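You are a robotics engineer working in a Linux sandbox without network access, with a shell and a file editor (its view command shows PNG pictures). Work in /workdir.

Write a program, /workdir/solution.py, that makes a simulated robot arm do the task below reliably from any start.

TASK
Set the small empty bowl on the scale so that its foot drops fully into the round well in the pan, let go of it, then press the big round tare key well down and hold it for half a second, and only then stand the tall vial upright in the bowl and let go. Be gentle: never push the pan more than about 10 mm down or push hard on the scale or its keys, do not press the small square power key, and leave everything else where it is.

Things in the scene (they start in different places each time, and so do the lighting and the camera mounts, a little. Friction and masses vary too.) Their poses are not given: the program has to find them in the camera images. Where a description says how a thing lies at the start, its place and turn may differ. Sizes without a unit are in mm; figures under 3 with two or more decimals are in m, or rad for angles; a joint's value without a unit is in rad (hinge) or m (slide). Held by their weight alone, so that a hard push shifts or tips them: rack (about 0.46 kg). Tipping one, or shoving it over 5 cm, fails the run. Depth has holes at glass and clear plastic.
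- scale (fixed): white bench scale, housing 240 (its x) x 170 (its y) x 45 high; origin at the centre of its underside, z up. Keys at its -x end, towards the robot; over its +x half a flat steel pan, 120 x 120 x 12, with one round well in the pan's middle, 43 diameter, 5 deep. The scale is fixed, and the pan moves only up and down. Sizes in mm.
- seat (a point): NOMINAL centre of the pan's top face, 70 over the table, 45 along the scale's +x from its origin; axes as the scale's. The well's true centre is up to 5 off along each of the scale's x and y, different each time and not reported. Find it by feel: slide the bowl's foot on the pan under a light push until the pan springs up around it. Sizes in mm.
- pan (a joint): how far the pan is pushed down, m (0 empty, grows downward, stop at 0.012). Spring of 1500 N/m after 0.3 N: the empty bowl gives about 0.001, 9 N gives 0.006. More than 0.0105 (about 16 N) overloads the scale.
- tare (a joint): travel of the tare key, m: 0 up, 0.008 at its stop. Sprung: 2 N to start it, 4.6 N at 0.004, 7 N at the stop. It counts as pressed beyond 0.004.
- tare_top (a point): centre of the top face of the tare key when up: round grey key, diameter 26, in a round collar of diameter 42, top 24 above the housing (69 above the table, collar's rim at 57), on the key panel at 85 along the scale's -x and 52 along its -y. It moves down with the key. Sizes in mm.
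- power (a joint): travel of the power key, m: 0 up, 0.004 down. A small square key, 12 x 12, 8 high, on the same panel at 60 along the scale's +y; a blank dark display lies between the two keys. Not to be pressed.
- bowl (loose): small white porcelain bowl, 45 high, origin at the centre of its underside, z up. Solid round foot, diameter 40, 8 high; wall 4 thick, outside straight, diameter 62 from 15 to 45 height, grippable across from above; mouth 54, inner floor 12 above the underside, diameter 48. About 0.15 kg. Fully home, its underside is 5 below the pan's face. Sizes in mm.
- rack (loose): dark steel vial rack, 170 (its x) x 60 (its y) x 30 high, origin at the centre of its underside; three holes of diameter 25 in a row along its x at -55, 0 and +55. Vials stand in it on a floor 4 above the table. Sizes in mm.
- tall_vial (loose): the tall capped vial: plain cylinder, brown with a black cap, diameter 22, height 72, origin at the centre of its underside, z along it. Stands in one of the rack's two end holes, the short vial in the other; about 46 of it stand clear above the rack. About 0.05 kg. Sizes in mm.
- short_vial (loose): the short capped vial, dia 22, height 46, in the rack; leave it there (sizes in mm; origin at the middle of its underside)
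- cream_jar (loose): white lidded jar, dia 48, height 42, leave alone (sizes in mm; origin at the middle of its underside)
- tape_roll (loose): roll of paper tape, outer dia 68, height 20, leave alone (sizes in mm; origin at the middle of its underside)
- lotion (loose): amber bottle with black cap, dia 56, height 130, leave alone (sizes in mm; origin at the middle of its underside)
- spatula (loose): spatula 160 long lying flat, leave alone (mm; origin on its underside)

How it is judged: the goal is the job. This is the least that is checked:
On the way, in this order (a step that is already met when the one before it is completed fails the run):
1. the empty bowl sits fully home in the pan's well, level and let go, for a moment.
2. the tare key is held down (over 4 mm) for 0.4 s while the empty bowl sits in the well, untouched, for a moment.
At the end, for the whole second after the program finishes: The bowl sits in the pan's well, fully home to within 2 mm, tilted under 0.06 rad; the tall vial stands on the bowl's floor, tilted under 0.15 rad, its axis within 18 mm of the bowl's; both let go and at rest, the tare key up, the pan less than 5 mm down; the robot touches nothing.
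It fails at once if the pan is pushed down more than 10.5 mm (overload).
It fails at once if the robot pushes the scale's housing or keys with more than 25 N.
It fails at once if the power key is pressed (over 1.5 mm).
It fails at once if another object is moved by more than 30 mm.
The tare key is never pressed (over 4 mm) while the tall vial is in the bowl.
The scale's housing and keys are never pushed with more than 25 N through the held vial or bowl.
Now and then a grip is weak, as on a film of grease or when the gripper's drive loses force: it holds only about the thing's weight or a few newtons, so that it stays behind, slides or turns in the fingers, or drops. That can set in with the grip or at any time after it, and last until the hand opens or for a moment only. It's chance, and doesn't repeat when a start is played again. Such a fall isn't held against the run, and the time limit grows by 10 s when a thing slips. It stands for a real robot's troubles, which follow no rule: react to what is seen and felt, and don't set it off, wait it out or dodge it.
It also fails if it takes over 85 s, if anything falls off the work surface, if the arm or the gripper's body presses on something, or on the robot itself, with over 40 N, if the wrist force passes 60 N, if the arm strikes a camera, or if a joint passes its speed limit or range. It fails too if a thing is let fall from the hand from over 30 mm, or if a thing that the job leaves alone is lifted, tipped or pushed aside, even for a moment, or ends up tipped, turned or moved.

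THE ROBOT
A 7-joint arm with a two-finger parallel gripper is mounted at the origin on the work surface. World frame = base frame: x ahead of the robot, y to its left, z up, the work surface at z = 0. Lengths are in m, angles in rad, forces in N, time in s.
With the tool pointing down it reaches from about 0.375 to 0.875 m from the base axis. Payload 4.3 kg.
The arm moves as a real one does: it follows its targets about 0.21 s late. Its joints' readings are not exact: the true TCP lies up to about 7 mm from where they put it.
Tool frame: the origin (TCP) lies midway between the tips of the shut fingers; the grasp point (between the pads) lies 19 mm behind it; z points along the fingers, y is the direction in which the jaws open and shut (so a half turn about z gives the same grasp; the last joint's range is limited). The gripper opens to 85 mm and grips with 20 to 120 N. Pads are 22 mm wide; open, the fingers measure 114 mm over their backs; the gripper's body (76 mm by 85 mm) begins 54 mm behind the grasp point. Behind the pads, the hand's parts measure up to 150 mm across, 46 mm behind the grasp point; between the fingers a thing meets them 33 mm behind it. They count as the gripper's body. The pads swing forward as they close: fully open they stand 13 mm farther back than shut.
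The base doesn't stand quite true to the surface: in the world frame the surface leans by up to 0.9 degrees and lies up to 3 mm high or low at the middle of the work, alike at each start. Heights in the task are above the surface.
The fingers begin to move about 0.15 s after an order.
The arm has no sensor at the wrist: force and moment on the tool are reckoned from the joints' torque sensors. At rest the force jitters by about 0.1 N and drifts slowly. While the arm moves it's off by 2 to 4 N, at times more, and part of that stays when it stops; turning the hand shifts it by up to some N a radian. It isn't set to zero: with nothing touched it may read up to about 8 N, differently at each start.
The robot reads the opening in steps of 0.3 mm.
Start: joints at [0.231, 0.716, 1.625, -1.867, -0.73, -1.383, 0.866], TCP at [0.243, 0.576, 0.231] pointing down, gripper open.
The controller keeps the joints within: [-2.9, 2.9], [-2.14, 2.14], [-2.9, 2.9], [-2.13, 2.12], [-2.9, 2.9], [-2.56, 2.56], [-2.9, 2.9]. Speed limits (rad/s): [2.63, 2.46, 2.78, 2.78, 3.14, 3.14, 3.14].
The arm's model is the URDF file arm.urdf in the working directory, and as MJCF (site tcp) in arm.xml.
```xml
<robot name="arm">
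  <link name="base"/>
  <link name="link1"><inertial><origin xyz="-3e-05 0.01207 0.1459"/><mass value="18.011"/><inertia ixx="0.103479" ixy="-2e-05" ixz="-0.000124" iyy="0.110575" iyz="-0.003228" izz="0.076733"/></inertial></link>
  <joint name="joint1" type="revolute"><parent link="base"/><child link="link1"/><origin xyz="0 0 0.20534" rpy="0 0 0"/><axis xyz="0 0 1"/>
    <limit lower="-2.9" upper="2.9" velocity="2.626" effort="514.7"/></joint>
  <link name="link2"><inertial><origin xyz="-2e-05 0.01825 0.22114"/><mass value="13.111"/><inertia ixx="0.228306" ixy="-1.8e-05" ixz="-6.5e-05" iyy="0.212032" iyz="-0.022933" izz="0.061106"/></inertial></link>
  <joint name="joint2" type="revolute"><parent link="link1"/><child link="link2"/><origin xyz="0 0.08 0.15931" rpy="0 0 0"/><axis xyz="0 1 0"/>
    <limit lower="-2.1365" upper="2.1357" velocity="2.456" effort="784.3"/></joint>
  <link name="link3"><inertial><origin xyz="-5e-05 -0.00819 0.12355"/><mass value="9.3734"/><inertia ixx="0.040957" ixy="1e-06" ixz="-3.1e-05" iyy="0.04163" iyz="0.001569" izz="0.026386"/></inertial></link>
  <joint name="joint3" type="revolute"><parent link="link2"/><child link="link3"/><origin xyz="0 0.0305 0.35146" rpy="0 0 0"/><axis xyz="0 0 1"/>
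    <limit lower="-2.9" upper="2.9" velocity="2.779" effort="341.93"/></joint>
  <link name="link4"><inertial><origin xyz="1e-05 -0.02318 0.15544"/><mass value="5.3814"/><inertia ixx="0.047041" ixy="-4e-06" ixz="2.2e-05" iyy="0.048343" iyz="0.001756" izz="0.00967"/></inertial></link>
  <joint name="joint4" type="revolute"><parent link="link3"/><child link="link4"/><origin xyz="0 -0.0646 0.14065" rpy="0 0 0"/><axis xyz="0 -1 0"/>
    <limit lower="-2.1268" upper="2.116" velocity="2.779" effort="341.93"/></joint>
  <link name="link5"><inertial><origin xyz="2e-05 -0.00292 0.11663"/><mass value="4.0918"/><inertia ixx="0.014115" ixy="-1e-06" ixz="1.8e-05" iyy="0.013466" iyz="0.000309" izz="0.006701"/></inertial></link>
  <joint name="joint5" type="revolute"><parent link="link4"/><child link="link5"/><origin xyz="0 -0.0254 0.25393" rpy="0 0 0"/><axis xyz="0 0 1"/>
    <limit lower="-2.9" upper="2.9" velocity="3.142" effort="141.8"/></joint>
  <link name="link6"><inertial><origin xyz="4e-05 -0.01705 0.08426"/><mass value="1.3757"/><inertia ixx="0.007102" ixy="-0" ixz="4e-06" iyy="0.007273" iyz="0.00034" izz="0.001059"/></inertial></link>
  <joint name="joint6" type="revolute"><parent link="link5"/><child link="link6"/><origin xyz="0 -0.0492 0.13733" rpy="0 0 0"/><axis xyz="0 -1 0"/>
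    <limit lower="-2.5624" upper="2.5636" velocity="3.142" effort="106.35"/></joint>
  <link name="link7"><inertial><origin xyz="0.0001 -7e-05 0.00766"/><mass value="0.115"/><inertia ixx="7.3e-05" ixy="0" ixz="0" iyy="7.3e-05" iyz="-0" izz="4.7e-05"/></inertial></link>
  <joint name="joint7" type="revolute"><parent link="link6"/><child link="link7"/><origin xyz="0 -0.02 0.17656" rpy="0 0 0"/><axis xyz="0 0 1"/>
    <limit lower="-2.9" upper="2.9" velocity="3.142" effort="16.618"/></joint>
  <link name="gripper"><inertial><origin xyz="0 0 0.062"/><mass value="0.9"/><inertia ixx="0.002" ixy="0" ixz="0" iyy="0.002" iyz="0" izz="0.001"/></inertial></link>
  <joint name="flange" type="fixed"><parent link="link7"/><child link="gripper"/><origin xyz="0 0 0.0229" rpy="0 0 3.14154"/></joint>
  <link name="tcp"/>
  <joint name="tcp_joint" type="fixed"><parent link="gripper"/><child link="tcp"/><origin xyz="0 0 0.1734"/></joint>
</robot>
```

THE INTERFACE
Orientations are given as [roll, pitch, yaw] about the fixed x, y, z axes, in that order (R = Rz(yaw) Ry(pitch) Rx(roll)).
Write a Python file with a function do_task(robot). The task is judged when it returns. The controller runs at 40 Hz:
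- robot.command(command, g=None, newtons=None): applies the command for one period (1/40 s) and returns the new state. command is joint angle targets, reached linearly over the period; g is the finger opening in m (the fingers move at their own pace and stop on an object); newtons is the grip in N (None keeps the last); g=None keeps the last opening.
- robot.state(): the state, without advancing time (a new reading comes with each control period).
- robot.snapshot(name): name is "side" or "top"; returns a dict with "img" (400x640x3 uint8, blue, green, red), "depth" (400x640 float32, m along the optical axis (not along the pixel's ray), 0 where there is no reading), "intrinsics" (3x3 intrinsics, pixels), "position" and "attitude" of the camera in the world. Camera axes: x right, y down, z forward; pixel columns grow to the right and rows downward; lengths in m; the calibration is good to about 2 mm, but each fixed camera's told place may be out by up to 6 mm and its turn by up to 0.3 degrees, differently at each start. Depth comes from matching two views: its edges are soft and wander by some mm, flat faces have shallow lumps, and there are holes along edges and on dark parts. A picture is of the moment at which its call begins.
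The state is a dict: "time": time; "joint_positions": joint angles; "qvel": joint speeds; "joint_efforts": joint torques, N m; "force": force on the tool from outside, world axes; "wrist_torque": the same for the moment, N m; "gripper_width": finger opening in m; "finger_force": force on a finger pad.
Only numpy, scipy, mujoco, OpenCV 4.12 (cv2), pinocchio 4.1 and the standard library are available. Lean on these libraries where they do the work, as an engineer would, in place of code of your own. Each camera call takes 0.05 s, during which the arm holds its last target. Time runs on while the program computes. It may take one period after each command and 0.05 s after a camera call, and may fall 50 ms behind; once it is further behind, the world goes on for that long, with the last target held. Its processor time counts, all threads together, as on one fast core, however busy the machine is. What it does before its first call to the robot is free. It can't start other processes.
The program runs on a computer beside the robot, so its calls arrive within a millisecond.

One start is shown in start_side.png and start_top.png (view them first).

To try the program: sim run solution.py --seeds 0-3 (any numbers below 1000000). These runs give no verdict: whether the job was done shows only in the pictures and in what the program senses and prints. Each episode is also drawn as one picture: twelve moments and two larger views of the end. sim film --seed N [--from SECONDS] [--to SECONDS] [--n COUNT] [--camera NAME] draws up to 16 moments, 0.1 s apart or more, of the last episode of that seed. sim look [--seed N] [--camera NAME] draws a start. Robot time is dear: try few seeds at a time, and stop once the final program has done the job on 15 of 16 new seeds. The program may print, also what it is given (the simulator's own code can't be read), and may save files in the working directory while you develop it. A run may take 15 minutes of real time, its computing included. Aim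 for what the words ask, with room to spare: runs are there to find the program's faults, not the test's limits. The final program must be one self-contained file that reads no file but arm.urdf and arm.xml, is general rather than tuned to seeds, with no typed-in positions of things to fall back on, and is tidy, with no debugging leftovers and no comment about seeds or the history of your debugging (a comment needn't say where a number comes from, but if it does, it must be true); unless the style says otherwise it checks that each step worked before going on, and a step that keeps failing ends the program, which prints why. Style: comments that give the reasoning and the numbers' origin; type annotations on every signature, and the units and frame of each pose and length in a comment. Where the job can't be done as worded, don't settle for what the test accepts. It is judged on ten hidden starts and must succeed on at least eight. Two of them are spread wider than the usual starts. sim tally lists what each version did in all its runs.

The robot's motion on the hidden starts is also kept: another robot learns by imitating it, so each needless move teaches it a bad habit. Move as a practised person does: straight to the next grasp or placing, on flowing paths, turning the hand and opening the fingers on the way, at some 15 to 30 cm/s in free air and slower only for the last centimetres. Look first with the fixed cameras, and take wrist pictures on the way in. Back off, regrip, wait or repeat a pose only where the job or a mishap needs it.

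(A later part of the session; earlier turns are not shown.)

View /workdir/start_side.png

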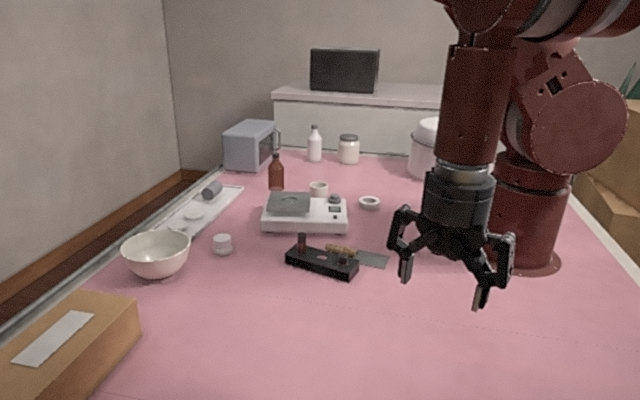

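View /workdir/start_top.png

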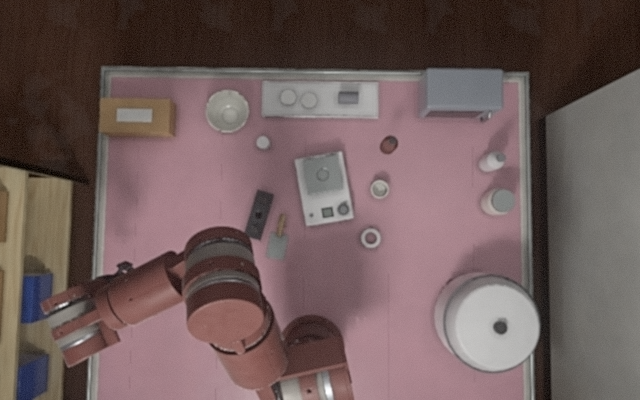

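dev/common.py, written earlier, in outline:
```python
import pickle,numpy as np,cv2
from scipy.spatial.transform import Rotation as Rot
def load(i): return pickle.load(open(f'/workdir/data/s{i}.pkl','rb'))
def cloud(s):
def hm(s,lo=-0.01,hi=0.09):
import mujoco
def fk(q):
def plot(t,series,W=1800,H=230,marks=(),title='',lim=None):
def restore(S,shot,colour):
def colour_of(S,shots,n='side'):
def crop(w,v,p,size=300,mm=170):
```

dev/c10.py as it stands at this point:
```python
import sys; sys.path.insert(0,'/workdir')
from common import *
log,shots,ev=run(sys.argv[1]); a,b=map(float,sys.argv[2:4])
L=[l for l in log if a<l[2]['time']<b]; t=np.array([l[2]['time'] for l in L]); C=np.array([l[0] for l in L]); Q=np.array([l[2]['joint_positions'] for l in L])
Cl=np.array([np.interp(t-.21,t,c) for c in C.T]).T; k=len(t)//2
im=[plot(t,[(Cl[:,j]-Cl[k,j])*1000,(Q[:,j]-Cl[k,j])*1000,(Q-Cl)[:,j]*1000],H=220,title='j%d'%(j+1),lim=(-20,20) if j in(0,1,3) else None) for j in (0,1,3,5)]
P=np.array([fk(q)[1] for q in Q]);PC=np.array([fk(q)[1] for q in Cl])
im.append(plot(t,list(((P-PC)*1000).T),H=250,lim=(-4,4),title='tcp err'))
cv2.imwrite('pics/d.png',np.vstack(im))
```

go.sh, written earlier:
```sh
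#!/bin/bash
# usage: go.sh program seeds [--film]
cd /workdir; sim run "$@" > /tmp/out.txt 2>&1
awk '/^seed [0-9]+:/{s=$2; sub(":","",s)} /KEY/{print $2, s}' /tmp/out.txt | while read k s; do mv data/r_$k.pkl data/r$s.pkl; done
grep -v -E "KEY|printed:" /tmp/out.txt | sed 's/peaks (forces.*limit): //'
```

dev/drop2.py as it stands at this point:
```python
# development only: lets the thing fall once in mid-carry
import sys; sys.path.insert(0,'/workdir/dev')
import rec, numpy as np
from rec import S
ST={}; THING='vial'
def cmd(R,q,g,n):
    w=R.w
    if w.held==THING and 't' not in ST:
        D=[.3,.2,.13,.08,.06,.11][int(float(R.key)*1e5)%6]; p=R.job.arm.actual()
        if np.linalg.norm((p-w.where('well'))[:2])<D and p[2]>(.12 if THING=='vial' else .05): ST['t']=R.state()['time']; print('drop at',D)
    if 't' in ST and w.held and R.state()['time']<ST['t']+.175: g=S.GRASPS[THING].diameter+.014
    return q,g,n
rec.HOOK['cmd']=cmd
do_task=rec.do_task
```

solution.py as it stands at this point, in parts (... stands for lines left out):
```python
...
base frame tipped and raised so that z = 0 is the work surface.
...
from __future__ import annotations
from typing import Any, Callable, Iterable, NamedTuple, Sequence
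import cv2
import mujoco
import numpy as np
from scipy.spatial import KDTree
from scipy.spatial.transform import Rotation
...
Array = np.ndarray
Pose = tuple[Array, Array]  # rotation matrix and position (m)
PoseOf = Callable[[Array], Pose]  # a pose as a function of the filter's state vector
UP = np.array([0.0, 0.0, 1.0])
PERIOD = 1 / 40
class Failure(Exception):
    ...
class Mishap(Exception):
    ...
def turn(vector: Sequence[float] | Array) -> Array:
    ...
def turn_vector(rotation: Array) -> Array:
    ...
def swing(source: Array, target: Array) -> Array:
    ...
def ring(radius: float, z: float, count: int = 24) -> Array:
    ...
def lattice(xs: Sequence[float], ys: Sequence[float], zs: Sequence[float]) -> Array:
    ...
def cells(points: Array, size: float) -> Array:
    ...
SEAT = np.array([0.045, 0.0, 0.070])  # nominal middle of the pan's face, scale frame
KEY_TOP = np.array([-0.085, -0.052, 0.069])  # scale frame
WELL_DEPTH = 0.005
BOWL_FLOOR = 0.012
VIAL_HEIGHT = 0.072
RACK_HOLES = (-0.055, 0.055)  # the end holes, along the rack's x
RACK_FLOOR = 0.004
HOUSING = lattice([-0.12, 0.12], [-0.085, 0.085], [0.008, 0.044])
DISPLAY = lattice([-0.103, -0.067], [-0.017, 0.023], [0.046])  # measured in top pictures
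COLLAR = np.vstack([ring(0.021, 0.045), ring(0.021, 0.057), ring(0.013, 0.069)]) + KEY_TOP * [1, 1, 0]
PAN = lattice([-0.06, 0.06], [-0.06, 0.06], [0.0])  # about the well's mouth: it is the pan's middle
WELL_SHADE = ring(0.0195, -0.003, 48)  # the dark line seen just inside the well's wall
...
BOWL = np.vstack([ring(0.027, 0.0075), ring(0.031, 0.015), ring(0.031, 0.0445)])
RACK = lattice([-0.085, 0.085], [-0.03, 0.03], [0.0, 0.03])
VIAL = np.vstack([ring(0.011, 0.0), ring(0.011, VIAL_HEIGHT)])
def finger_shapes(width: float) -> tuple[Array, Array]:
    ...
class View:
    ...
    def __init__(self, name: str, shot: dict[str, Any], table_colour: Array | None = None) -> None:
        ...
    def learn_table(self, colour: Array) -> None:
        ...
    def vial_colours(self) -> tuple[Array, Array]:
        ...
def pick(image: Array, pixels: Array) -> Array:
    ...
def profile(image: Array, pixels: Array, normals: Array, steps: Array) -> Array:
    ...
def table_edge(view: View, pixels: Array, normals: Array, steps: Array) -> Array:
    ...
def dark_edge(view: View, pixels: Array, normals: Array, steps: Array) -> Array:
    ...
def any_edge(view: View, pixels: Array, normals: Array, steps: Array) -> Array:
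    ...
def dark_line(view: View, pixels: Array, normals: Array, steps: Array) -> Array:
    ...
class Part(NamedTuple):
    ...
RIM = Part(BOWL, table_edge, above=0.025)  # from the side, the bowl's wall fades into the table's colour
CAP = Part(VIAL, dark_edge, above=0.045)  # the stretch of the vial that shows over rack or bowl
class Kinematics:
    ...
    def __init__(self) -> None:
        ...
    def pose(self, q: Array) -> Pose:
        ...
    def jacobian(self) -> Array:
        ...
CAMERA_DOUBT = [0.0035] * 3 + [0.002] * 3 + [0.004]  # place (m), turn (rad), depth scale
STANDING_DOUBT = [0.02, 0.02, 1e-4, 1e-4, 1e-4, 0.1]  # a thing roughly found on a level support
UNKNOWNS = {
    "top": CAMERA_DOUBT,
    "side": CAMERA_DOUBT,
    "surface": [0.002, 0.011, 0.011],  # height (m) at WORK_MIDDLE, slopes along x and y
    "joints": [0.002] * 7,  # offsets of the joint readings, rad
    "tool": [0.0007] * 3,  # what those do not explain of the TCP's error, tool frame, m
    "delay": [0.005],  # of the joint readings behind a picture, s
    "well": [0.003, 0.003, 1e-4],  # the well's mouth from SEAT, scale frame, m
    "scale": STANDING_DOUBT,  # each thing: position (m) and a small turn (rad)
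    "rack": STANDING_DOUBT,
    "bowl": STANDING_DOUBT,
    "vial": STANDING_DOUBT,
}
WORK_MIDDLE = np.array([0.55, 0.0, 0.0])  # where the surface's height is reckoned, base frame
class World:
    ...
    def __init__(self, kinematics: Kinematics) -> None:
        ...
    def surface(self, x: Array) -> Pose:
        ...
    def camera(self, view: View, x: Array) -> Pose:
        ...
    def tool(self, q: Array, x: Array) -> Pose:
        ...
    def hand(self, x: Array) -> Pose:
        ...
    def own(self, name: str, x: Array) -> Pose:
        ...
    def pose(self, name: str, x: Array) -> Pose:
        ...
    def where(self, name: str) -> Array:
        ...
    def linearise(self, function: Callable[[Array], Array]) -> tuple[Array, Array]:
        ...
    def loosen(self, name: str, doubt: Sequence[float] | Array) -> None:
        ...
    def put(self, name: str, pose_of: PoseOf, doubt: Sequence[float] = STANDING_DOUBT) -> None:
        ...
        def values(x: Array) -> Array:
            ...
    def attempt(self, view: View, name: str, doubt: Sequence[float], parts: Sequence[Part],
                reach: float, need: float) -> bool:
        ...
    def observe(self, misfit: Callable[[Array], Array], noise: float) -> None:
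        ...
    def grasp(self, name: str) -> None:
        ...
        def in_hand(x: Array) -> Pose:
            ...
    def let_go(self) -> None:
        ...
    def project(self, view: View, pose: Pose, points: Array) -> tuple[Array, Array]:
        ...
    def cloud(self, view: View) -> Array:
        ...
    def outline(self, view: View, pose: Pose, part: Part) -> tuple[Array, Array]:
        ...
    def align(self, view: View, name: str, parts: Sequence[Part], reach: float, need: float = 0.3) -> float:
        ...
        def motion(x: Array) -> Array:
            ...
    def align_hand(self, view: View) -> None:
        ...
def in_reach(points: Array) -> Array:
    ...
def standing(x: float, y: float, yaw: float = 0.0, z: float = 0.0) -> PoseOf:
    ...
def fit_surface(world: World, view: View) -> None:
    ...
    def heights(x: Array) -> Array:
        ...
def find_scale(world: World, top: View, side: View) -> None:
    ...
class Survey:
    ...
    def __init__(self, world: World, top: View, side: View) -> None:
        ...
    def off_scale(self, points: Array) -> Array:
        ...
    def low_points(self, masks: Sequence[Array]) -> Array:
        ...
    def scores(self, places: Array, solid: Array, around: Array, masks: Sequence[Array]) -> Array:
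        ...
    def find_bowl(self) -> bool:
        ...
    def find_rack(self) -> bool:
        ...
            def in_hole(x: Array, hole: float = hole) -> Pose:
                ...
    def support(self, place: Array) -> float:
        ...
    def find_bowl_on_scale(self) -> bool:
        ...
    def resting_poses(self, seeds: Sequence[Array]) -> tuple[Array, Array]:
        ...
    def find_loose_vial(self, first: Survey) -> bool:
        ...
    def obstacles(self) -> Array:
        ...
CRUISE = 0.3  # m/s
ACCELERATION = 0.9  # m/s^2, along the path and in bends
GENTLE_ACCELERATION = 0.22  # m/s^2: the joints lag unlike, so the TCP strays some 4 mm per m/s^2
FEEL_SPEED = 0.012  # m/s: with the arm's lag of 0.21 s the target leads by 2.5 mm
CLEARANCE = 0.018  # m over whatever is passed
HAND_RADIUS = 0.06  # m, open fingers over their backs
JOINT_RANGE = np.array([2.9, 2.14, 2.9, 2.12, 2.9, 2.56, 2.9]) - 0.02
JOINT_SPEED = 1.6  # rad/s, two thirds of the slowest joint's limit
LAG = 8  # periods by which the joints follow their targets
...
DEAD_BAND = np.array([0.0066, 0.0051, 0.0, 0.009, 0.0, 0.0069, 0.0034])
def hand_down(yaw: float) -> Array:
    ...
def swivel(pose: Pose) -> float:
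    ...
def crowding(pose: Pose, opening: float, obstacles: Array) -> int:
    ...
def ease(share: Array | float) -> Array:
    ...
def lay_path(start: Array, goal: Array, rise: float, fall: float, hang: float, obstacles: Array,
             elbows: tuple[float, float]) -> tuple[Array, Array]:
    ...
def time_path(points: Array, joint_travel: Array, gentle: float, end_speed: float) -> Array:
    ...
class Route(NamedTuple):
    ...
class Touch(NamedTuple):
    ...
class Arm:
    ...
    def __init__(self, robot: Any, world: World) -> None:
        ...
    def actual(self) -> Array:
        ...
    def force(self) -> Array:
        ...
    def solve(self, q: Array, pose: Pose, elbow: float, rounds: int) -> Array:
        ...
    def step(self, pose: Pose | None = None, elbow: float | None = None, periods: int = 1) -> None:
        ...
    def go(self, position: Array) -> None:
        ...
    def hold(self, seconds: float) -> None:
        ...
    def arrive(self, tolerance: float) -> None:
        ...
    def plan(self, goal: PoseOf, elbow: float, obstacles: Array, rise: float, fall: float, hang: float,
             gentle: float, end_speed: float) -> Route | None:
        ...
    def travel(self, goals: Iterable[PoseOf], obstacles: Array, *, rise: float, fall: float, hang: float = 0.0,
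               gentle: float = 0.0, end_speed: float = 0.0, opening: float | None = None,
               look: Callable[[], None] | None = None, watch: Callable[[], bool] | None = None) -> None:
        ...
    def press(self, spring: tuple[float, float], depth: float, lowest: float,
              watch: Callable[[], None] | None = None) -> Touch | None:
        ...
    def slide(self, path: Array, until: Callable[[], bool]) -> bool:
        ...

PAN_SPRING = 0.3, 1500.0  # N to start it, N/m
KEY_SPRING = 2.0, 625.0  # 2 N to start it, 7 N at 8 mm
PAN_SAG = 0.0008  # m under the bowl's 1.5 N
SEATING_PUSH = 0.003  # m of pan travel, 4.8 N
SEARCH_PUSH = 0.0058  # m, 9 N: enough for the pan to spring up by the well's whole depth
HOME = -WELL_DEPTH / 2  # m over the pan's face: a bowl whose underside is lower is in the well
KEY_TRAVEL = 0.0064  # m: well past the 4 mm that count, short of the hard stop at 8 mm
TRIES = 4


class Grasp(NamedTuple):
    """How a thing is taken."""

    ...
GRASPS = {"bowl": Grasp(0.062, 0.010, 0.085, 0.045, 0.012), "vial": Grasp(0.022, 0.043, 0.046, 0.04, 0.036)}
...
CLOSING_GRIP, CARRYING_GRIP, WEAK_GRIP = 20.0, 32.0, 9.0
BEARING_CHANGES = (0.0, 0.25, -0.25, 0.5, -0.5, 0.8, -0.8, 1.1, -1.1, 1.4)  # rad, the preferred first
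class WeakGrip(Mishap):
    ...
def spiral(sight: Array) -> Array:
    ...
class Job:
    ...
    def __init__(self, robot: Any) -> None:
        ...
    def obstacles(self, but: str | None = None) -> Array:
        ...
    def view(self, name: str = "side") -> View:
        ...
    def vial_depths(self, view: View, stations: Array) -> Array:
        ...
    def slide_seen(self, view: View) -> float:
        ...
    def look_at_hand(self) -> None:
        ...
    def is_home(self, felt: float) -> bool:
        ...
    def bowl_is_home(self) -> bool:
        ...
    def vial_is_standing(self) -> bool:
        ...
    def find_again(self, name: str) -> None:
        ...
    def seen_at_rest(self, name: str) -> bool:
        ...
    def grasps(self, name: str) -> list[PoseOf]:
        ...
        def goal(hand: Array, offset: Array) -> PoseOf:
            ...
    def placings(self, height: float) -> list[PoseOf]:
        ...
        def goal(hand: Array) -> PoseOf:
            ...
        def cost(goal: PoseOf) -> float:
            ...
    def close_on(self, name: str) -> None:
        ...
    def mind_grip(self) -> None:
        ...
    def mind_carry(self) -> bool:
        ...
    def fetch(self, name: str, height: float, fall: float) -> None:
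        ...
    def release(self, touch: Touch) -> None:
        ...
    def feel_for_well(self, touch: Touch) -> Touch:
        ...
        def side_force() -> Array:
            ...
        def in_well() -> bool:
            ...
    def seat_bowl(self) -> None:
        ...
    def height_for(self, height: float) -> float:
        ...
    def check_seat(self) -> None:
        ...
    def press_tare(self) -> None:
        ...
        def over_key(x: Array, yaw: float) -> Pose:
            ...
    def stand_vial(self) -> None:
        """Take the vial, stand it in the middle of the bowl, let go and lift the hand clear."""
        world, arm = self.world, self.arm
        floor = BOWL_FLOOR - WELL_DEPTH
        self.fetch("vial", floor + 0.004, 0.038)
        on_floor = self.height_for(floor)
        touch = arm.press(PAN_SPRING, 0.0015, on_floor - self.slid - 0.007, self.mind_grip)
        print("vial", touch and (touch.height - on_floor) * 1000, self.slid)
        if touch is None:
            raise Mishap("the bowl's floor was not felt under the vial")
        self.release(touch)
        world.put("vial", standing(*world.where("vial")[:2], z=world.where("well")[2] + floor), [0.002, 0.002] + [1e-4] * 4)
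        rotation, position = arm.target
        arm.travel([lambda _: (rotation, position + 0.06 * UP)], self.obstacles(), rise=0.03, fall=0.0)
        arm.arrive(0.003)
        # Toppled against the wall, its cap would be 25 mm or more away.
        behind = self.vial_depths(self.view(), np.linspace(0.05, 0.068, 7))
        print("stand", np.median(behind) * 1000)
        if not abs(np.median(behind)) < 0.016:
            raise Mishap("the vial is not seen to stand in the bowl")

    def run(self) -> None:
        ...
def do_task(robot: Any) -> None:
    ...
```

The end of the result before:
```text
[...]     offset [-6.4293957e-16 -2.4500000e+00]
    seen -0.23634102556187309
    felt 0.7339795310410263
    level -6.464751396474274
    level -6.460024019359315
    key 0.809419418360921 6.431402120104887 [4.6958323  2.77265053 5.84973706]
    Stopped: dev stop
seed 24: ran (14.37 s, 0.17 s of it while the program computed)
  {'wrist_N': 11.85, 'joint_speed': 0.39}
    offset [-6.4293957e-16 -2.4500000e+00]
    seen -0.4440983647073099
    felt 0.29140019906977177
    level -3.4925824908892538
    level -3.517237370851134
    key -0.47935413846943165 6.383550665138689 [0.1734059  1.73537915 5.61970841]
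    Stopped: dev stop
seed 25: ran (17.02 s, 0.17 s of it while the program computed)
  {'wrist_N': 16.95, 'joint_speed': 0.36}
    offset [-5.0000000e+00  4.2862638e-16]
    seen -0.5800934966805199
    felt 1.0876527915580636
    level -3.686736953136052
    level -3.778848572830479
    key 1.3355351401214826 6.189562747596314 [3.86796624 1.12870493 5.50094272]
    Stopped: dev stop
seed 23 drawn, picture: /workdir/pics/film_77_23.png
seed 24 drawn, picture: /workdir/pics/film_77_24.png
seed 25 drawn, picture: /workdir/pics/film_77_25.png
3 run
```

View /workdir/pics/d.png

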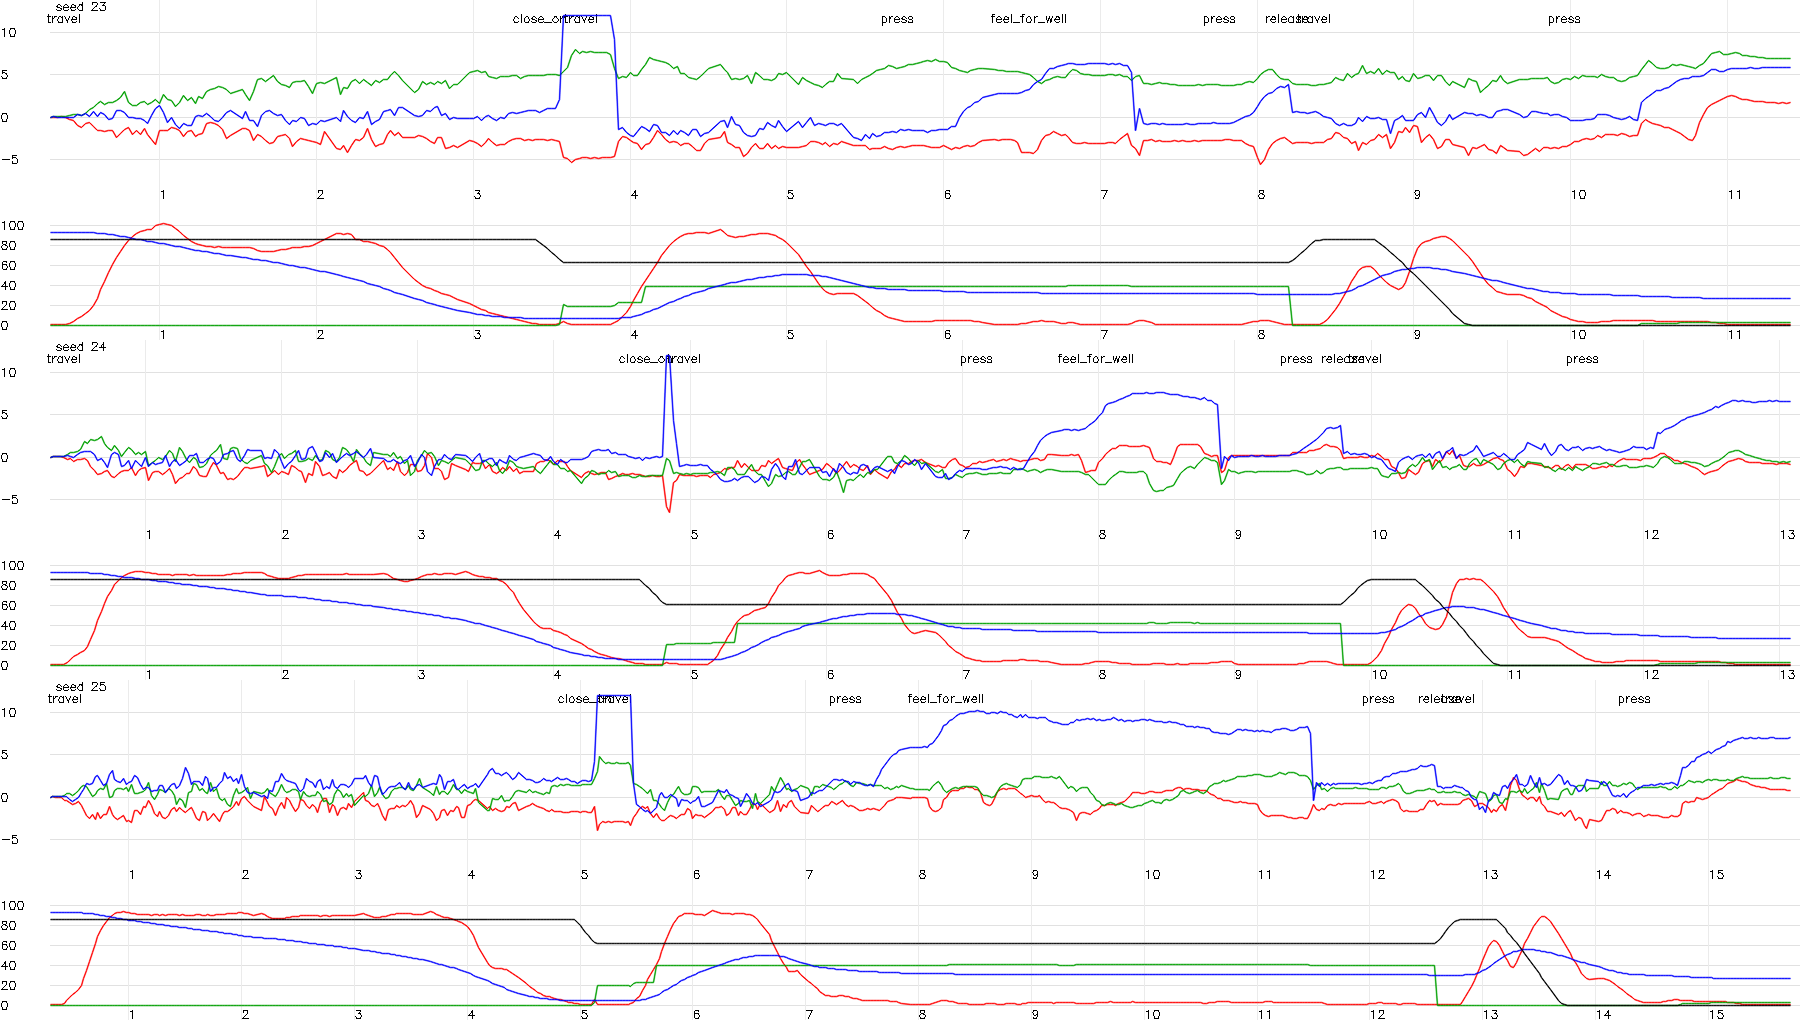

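```bash
cd /workdir && cat > dev/c13.py <<'E'
import sys; sys.path.insert(0,'/workdir')
from common import *
for i in sys.argv[1:]:
    log,shots,ev=run(i)
    L=[l[2] for l in log if l[2]['gripper_width']<.002 and l[1]==0.0]
    t=np.array([s['time'] for s in L]); z=np.array([fk(s['joint_positions'])[1][2] for s in L])*1000; ff=np.array([s['finger_force'] for s in L])
    if not (ff>.3).any(): print(i,'no ff',ff.max()); continue
    k=np.argmax(ff>.3); m=ff>.3; z0=(z[k]+z[k-1])/2; lo=z[m].min(); j=np.where(z==lo)[0][0]
    print(i,'first %.2f'%ff[k],'before %.2f'%ff[:k].max(),'travel %.2f'%(z0-lo),'by force %.2f'%((2*ff[j]-2)/.625),'held>4mm %.2f s'%(((z0-z>4)&m).sum()/40),'>5 %.2f'%(((z0-z>5)&m).sum()/40),'noise %.3f'%np.std(np.diff(ff[j-5:j+1])))
E
python dev/c13.py 7 8 9 10 11 12 13 14 15 16 17 18 19 20 21 22 23 24 25; python dev/c10.py 25 7.6 12.4
```

View /workdir/pics/d.png

```text
7 first 0.98 before 0.00 travel 6.27 by force 5.94 held>4mm 0.90 s >5 0.82 noise 0.000
8 first 1.04 before 0.22 travel 6.17 by force 5.94 held>4mm 0.90 s >5 0.82 noise 0.000
9 first 1.06 before 0.02 travel 6.41 by force 6.18 held>4mm 0.93 s >5 0.85 noise 0.000
10 first 0.91 before 0.00 travel 6.37 by force 5.89 held>4mm 0.88 s >5 0.80 noise 0.000
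11 first 1.04 before 0.00 travel 6.19 by force 5.89 held>4mm 0.93 s >5 0.82 noise 0.000
12 first 1.00 before 0.00 travel 6.21 by force 5.73 held>4mm 0.93 s >5 0.82 noise 0.000
13 first 0.99 before 0.00 travel 6.51 by force 6.03 held>4mm 0.90 s >5 0.82 noise 0.000
14 first 1.07 before 0.08 travel 6.14 by force 5.93 held>4mm 0.85 s >5 0.78 noise 0.000
15 first 1.07 before 0.10 travel 6.46 by force 6.25 held>4mm 0.93 s >5 0.82 noise 0.000
16 first 1.05 before 0.00 travel 6.16 by force 5.89 held>4mm 0.95 s >5 0.85 noise 0.000
17 first 0.98 before 0.00 travel 6.21 by force 5.75 held>4mm 0.88 s >5 0.80 noise 0.000
18 first 1.04 before 0.00 travel 6.46 by force 6.13 held>4mm 0.93 s >5 0.85 noise 0.000
19 first 0.75 before 0.00 travel 6.48 by force 5.93 held>4mm 0.97 s >5 0.88 noise 0.000
20 first 0.99 before 0.00 travel 6.51 by force 6.00 held>4mm 0.95 s >5 0.85 noise 0.000
21 first 1.05 before 0.00 travel 8.16 by force 30.58 held>4mm 0.88 s >5 0.80 noise 0.018
22 first 1.04 before 0.01 travel 8.28 by force 46.16 held>4mm 0.93 s >5 0.85 noise 0.049
23 first 1.05 before 0.00 travel 6.28 by force 6.03 held>4mm 0.65 s >5 0.57 noise 0.000
24 first 0.99 before 0.00 travel 6.51 by force 6.02 held>4mm 0.68 s >5 0.57 noise 0.001
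25 first 0.83 before 0.00 travel 6.41 by force 5.87 held>4mm 0.70 s >5 0.62 noise 0.000
```

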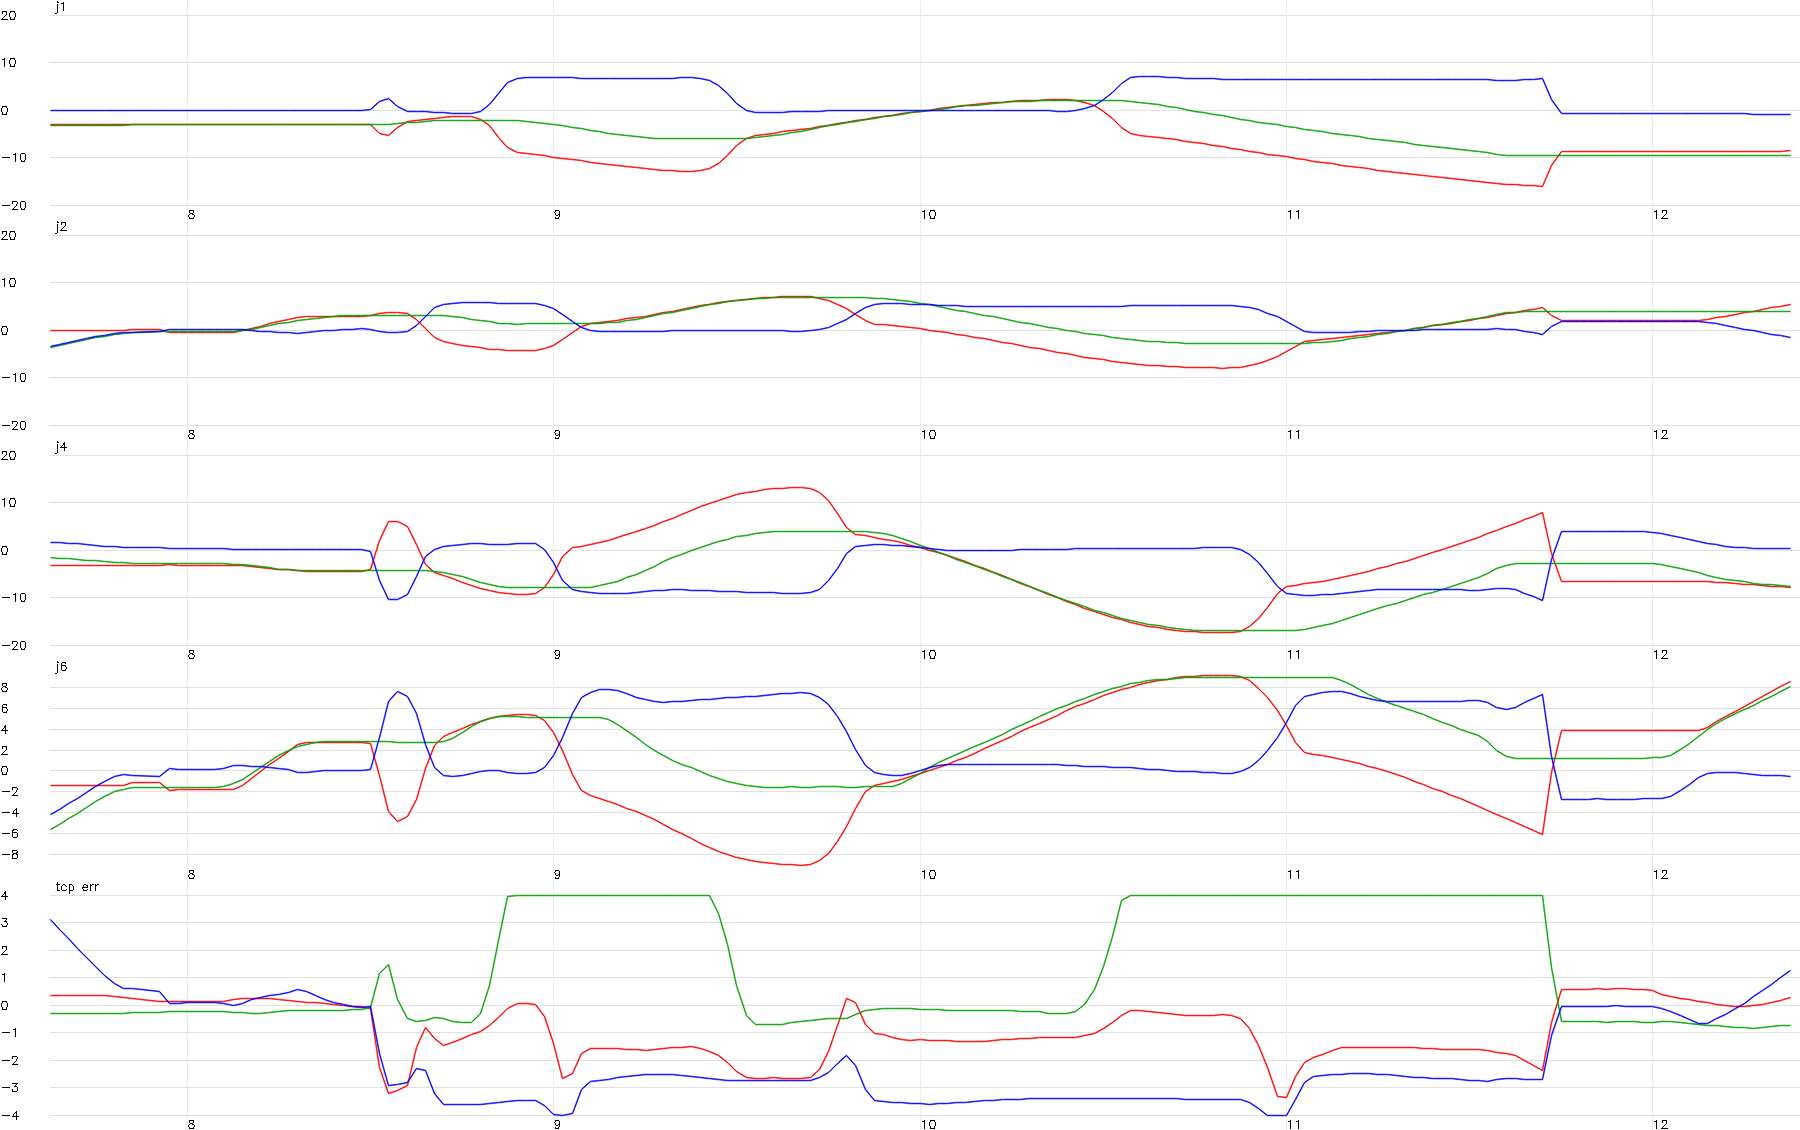

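```bash
cd /workdir && python - <<'E'
s=open('solution.py').read()
def rep(a,b):
    global s
    assert s.count(a)==1,(s.count(a),a)
    s=s.replace(a,b)
rep("KEY_TRAVEL = 0.0064","KEY_TRAVEL = 0.0062")
rep('''        self.fetch("vial", floor + 0.004, 0.038)
''','''        # A fallen vial's length in the fingers is less well known, so the feeling starts higher.
        fallen = world.pose("vial", world.x)[0][2, 2] < 0.95
        self.fetch("vial", floor + (0.009 if fallen else 0.004), 0.038)
''')
open('solution.py','w').write(s)
E
sed -e "s/THING='vial'/THING='bowl'/; s/(.12 if THING=='vial' else .05)/.03/; s/\[.3,.2,.13,.08,.06,.11\]/[.3,.2,.25,.04,.02,.15]/" dev/drop2.py > dev/drop3.py; dev/go.sh dev/drop3.py --seeds 26-29
```

```text
seed 26: ran (30.56 s, 0.16 s of it while the program computed)
  {'wrist_N': 13.14, 'joint_speed': 0.59}
    drop at 0.04
    the bowl has slid 24 mm in the fingers
    seen -0.03479425666437497
    felt -0.18423474236224646
    level -1.3016759508927278
    the bowl is not fully in the well: looking for it
    seen 1.4576358401080651
    felt 4.8375915863169
    level -5.515455027684441
    level -5.544877663824235
    key -0.1488479339010057 6.119335626980998 [2.85846002 0.61778563 5.456282  ]
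    vial 0.08368348821348459 0.0
    stand 0.3675409184868972
    Done: the bowl is in the well, the scale is tared and the vial stands in the bowl.
seed 27: ran (19.27 s, 0.17 s of it while the program computed)
  {'wrist_N': 17.2, 'joint_speed': 0.54}
    drop at 0.04
    seen 16.0235074224616
    felt 14.51389921981755
    level -7.325055976435138
    level -7.446583084802081
    key 2.720700363800663 6.0617159108656145 [3.33534046 3.95472472 5.77836313]
    vial 1.5016374448989234 0.0
    stand 3.623371061821201
    Done: the bowl is in the well, the scale is tared and the vial stands in the bowl.
seed 28: ran (27.14 s, 0.19 s of it while the program computed)
  {'wrist_N': 17.94, 'joint_speed': 0.56}
    drop at 0.25
    the bowl slipped out of the fingers: looking for it
    seen -6.7172440500584685
    felt -3.8983698374277647
    level -6.706588854414212
    level -6.530330228558354
    key -0.3133781607763675 6.138816440860895 [1.1963643  0.74502056 5.24910096]
    vial 0.01695338326991591 0.0
    stand 1.509575848411604
    Done: the bowl is in the well, the scale is tared and the vial stands in the bowl.
seed 29: ran (27.27 s, 0.17 s of it while the program computed)
  {'wrist_N': 16.57, 'joint_speed': 0.59}
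    drop at 0.25
    the bowl slipped out of the fingers: looking for it
    seen -5.234322099436084
    felt -4.397536960826037
    level -4.868560714934758
    level -4.593885132151851
    key 0.9234526765026924 6.118315297108989 [ 3.94053902 -0.04941465  6.02763479]
    the grip on the vial is weak: taking it again
    vial 0.4142854197303203 0.0
    stand 5.908109041866227
    Done: the bowl is in the well, the scale is tared and the vial stands in the bowl.
seed 26 drawn, picture: /workdir/pics/film_81_26.png
seed 27 drawn, picture: /workdir/pics/film_81_27.png
seed 28 drawn, picture: /workdir/pics/film_81_28.png
seed 29 drawn, picture: /workdir/pics/film_81_29.png
4 run
```

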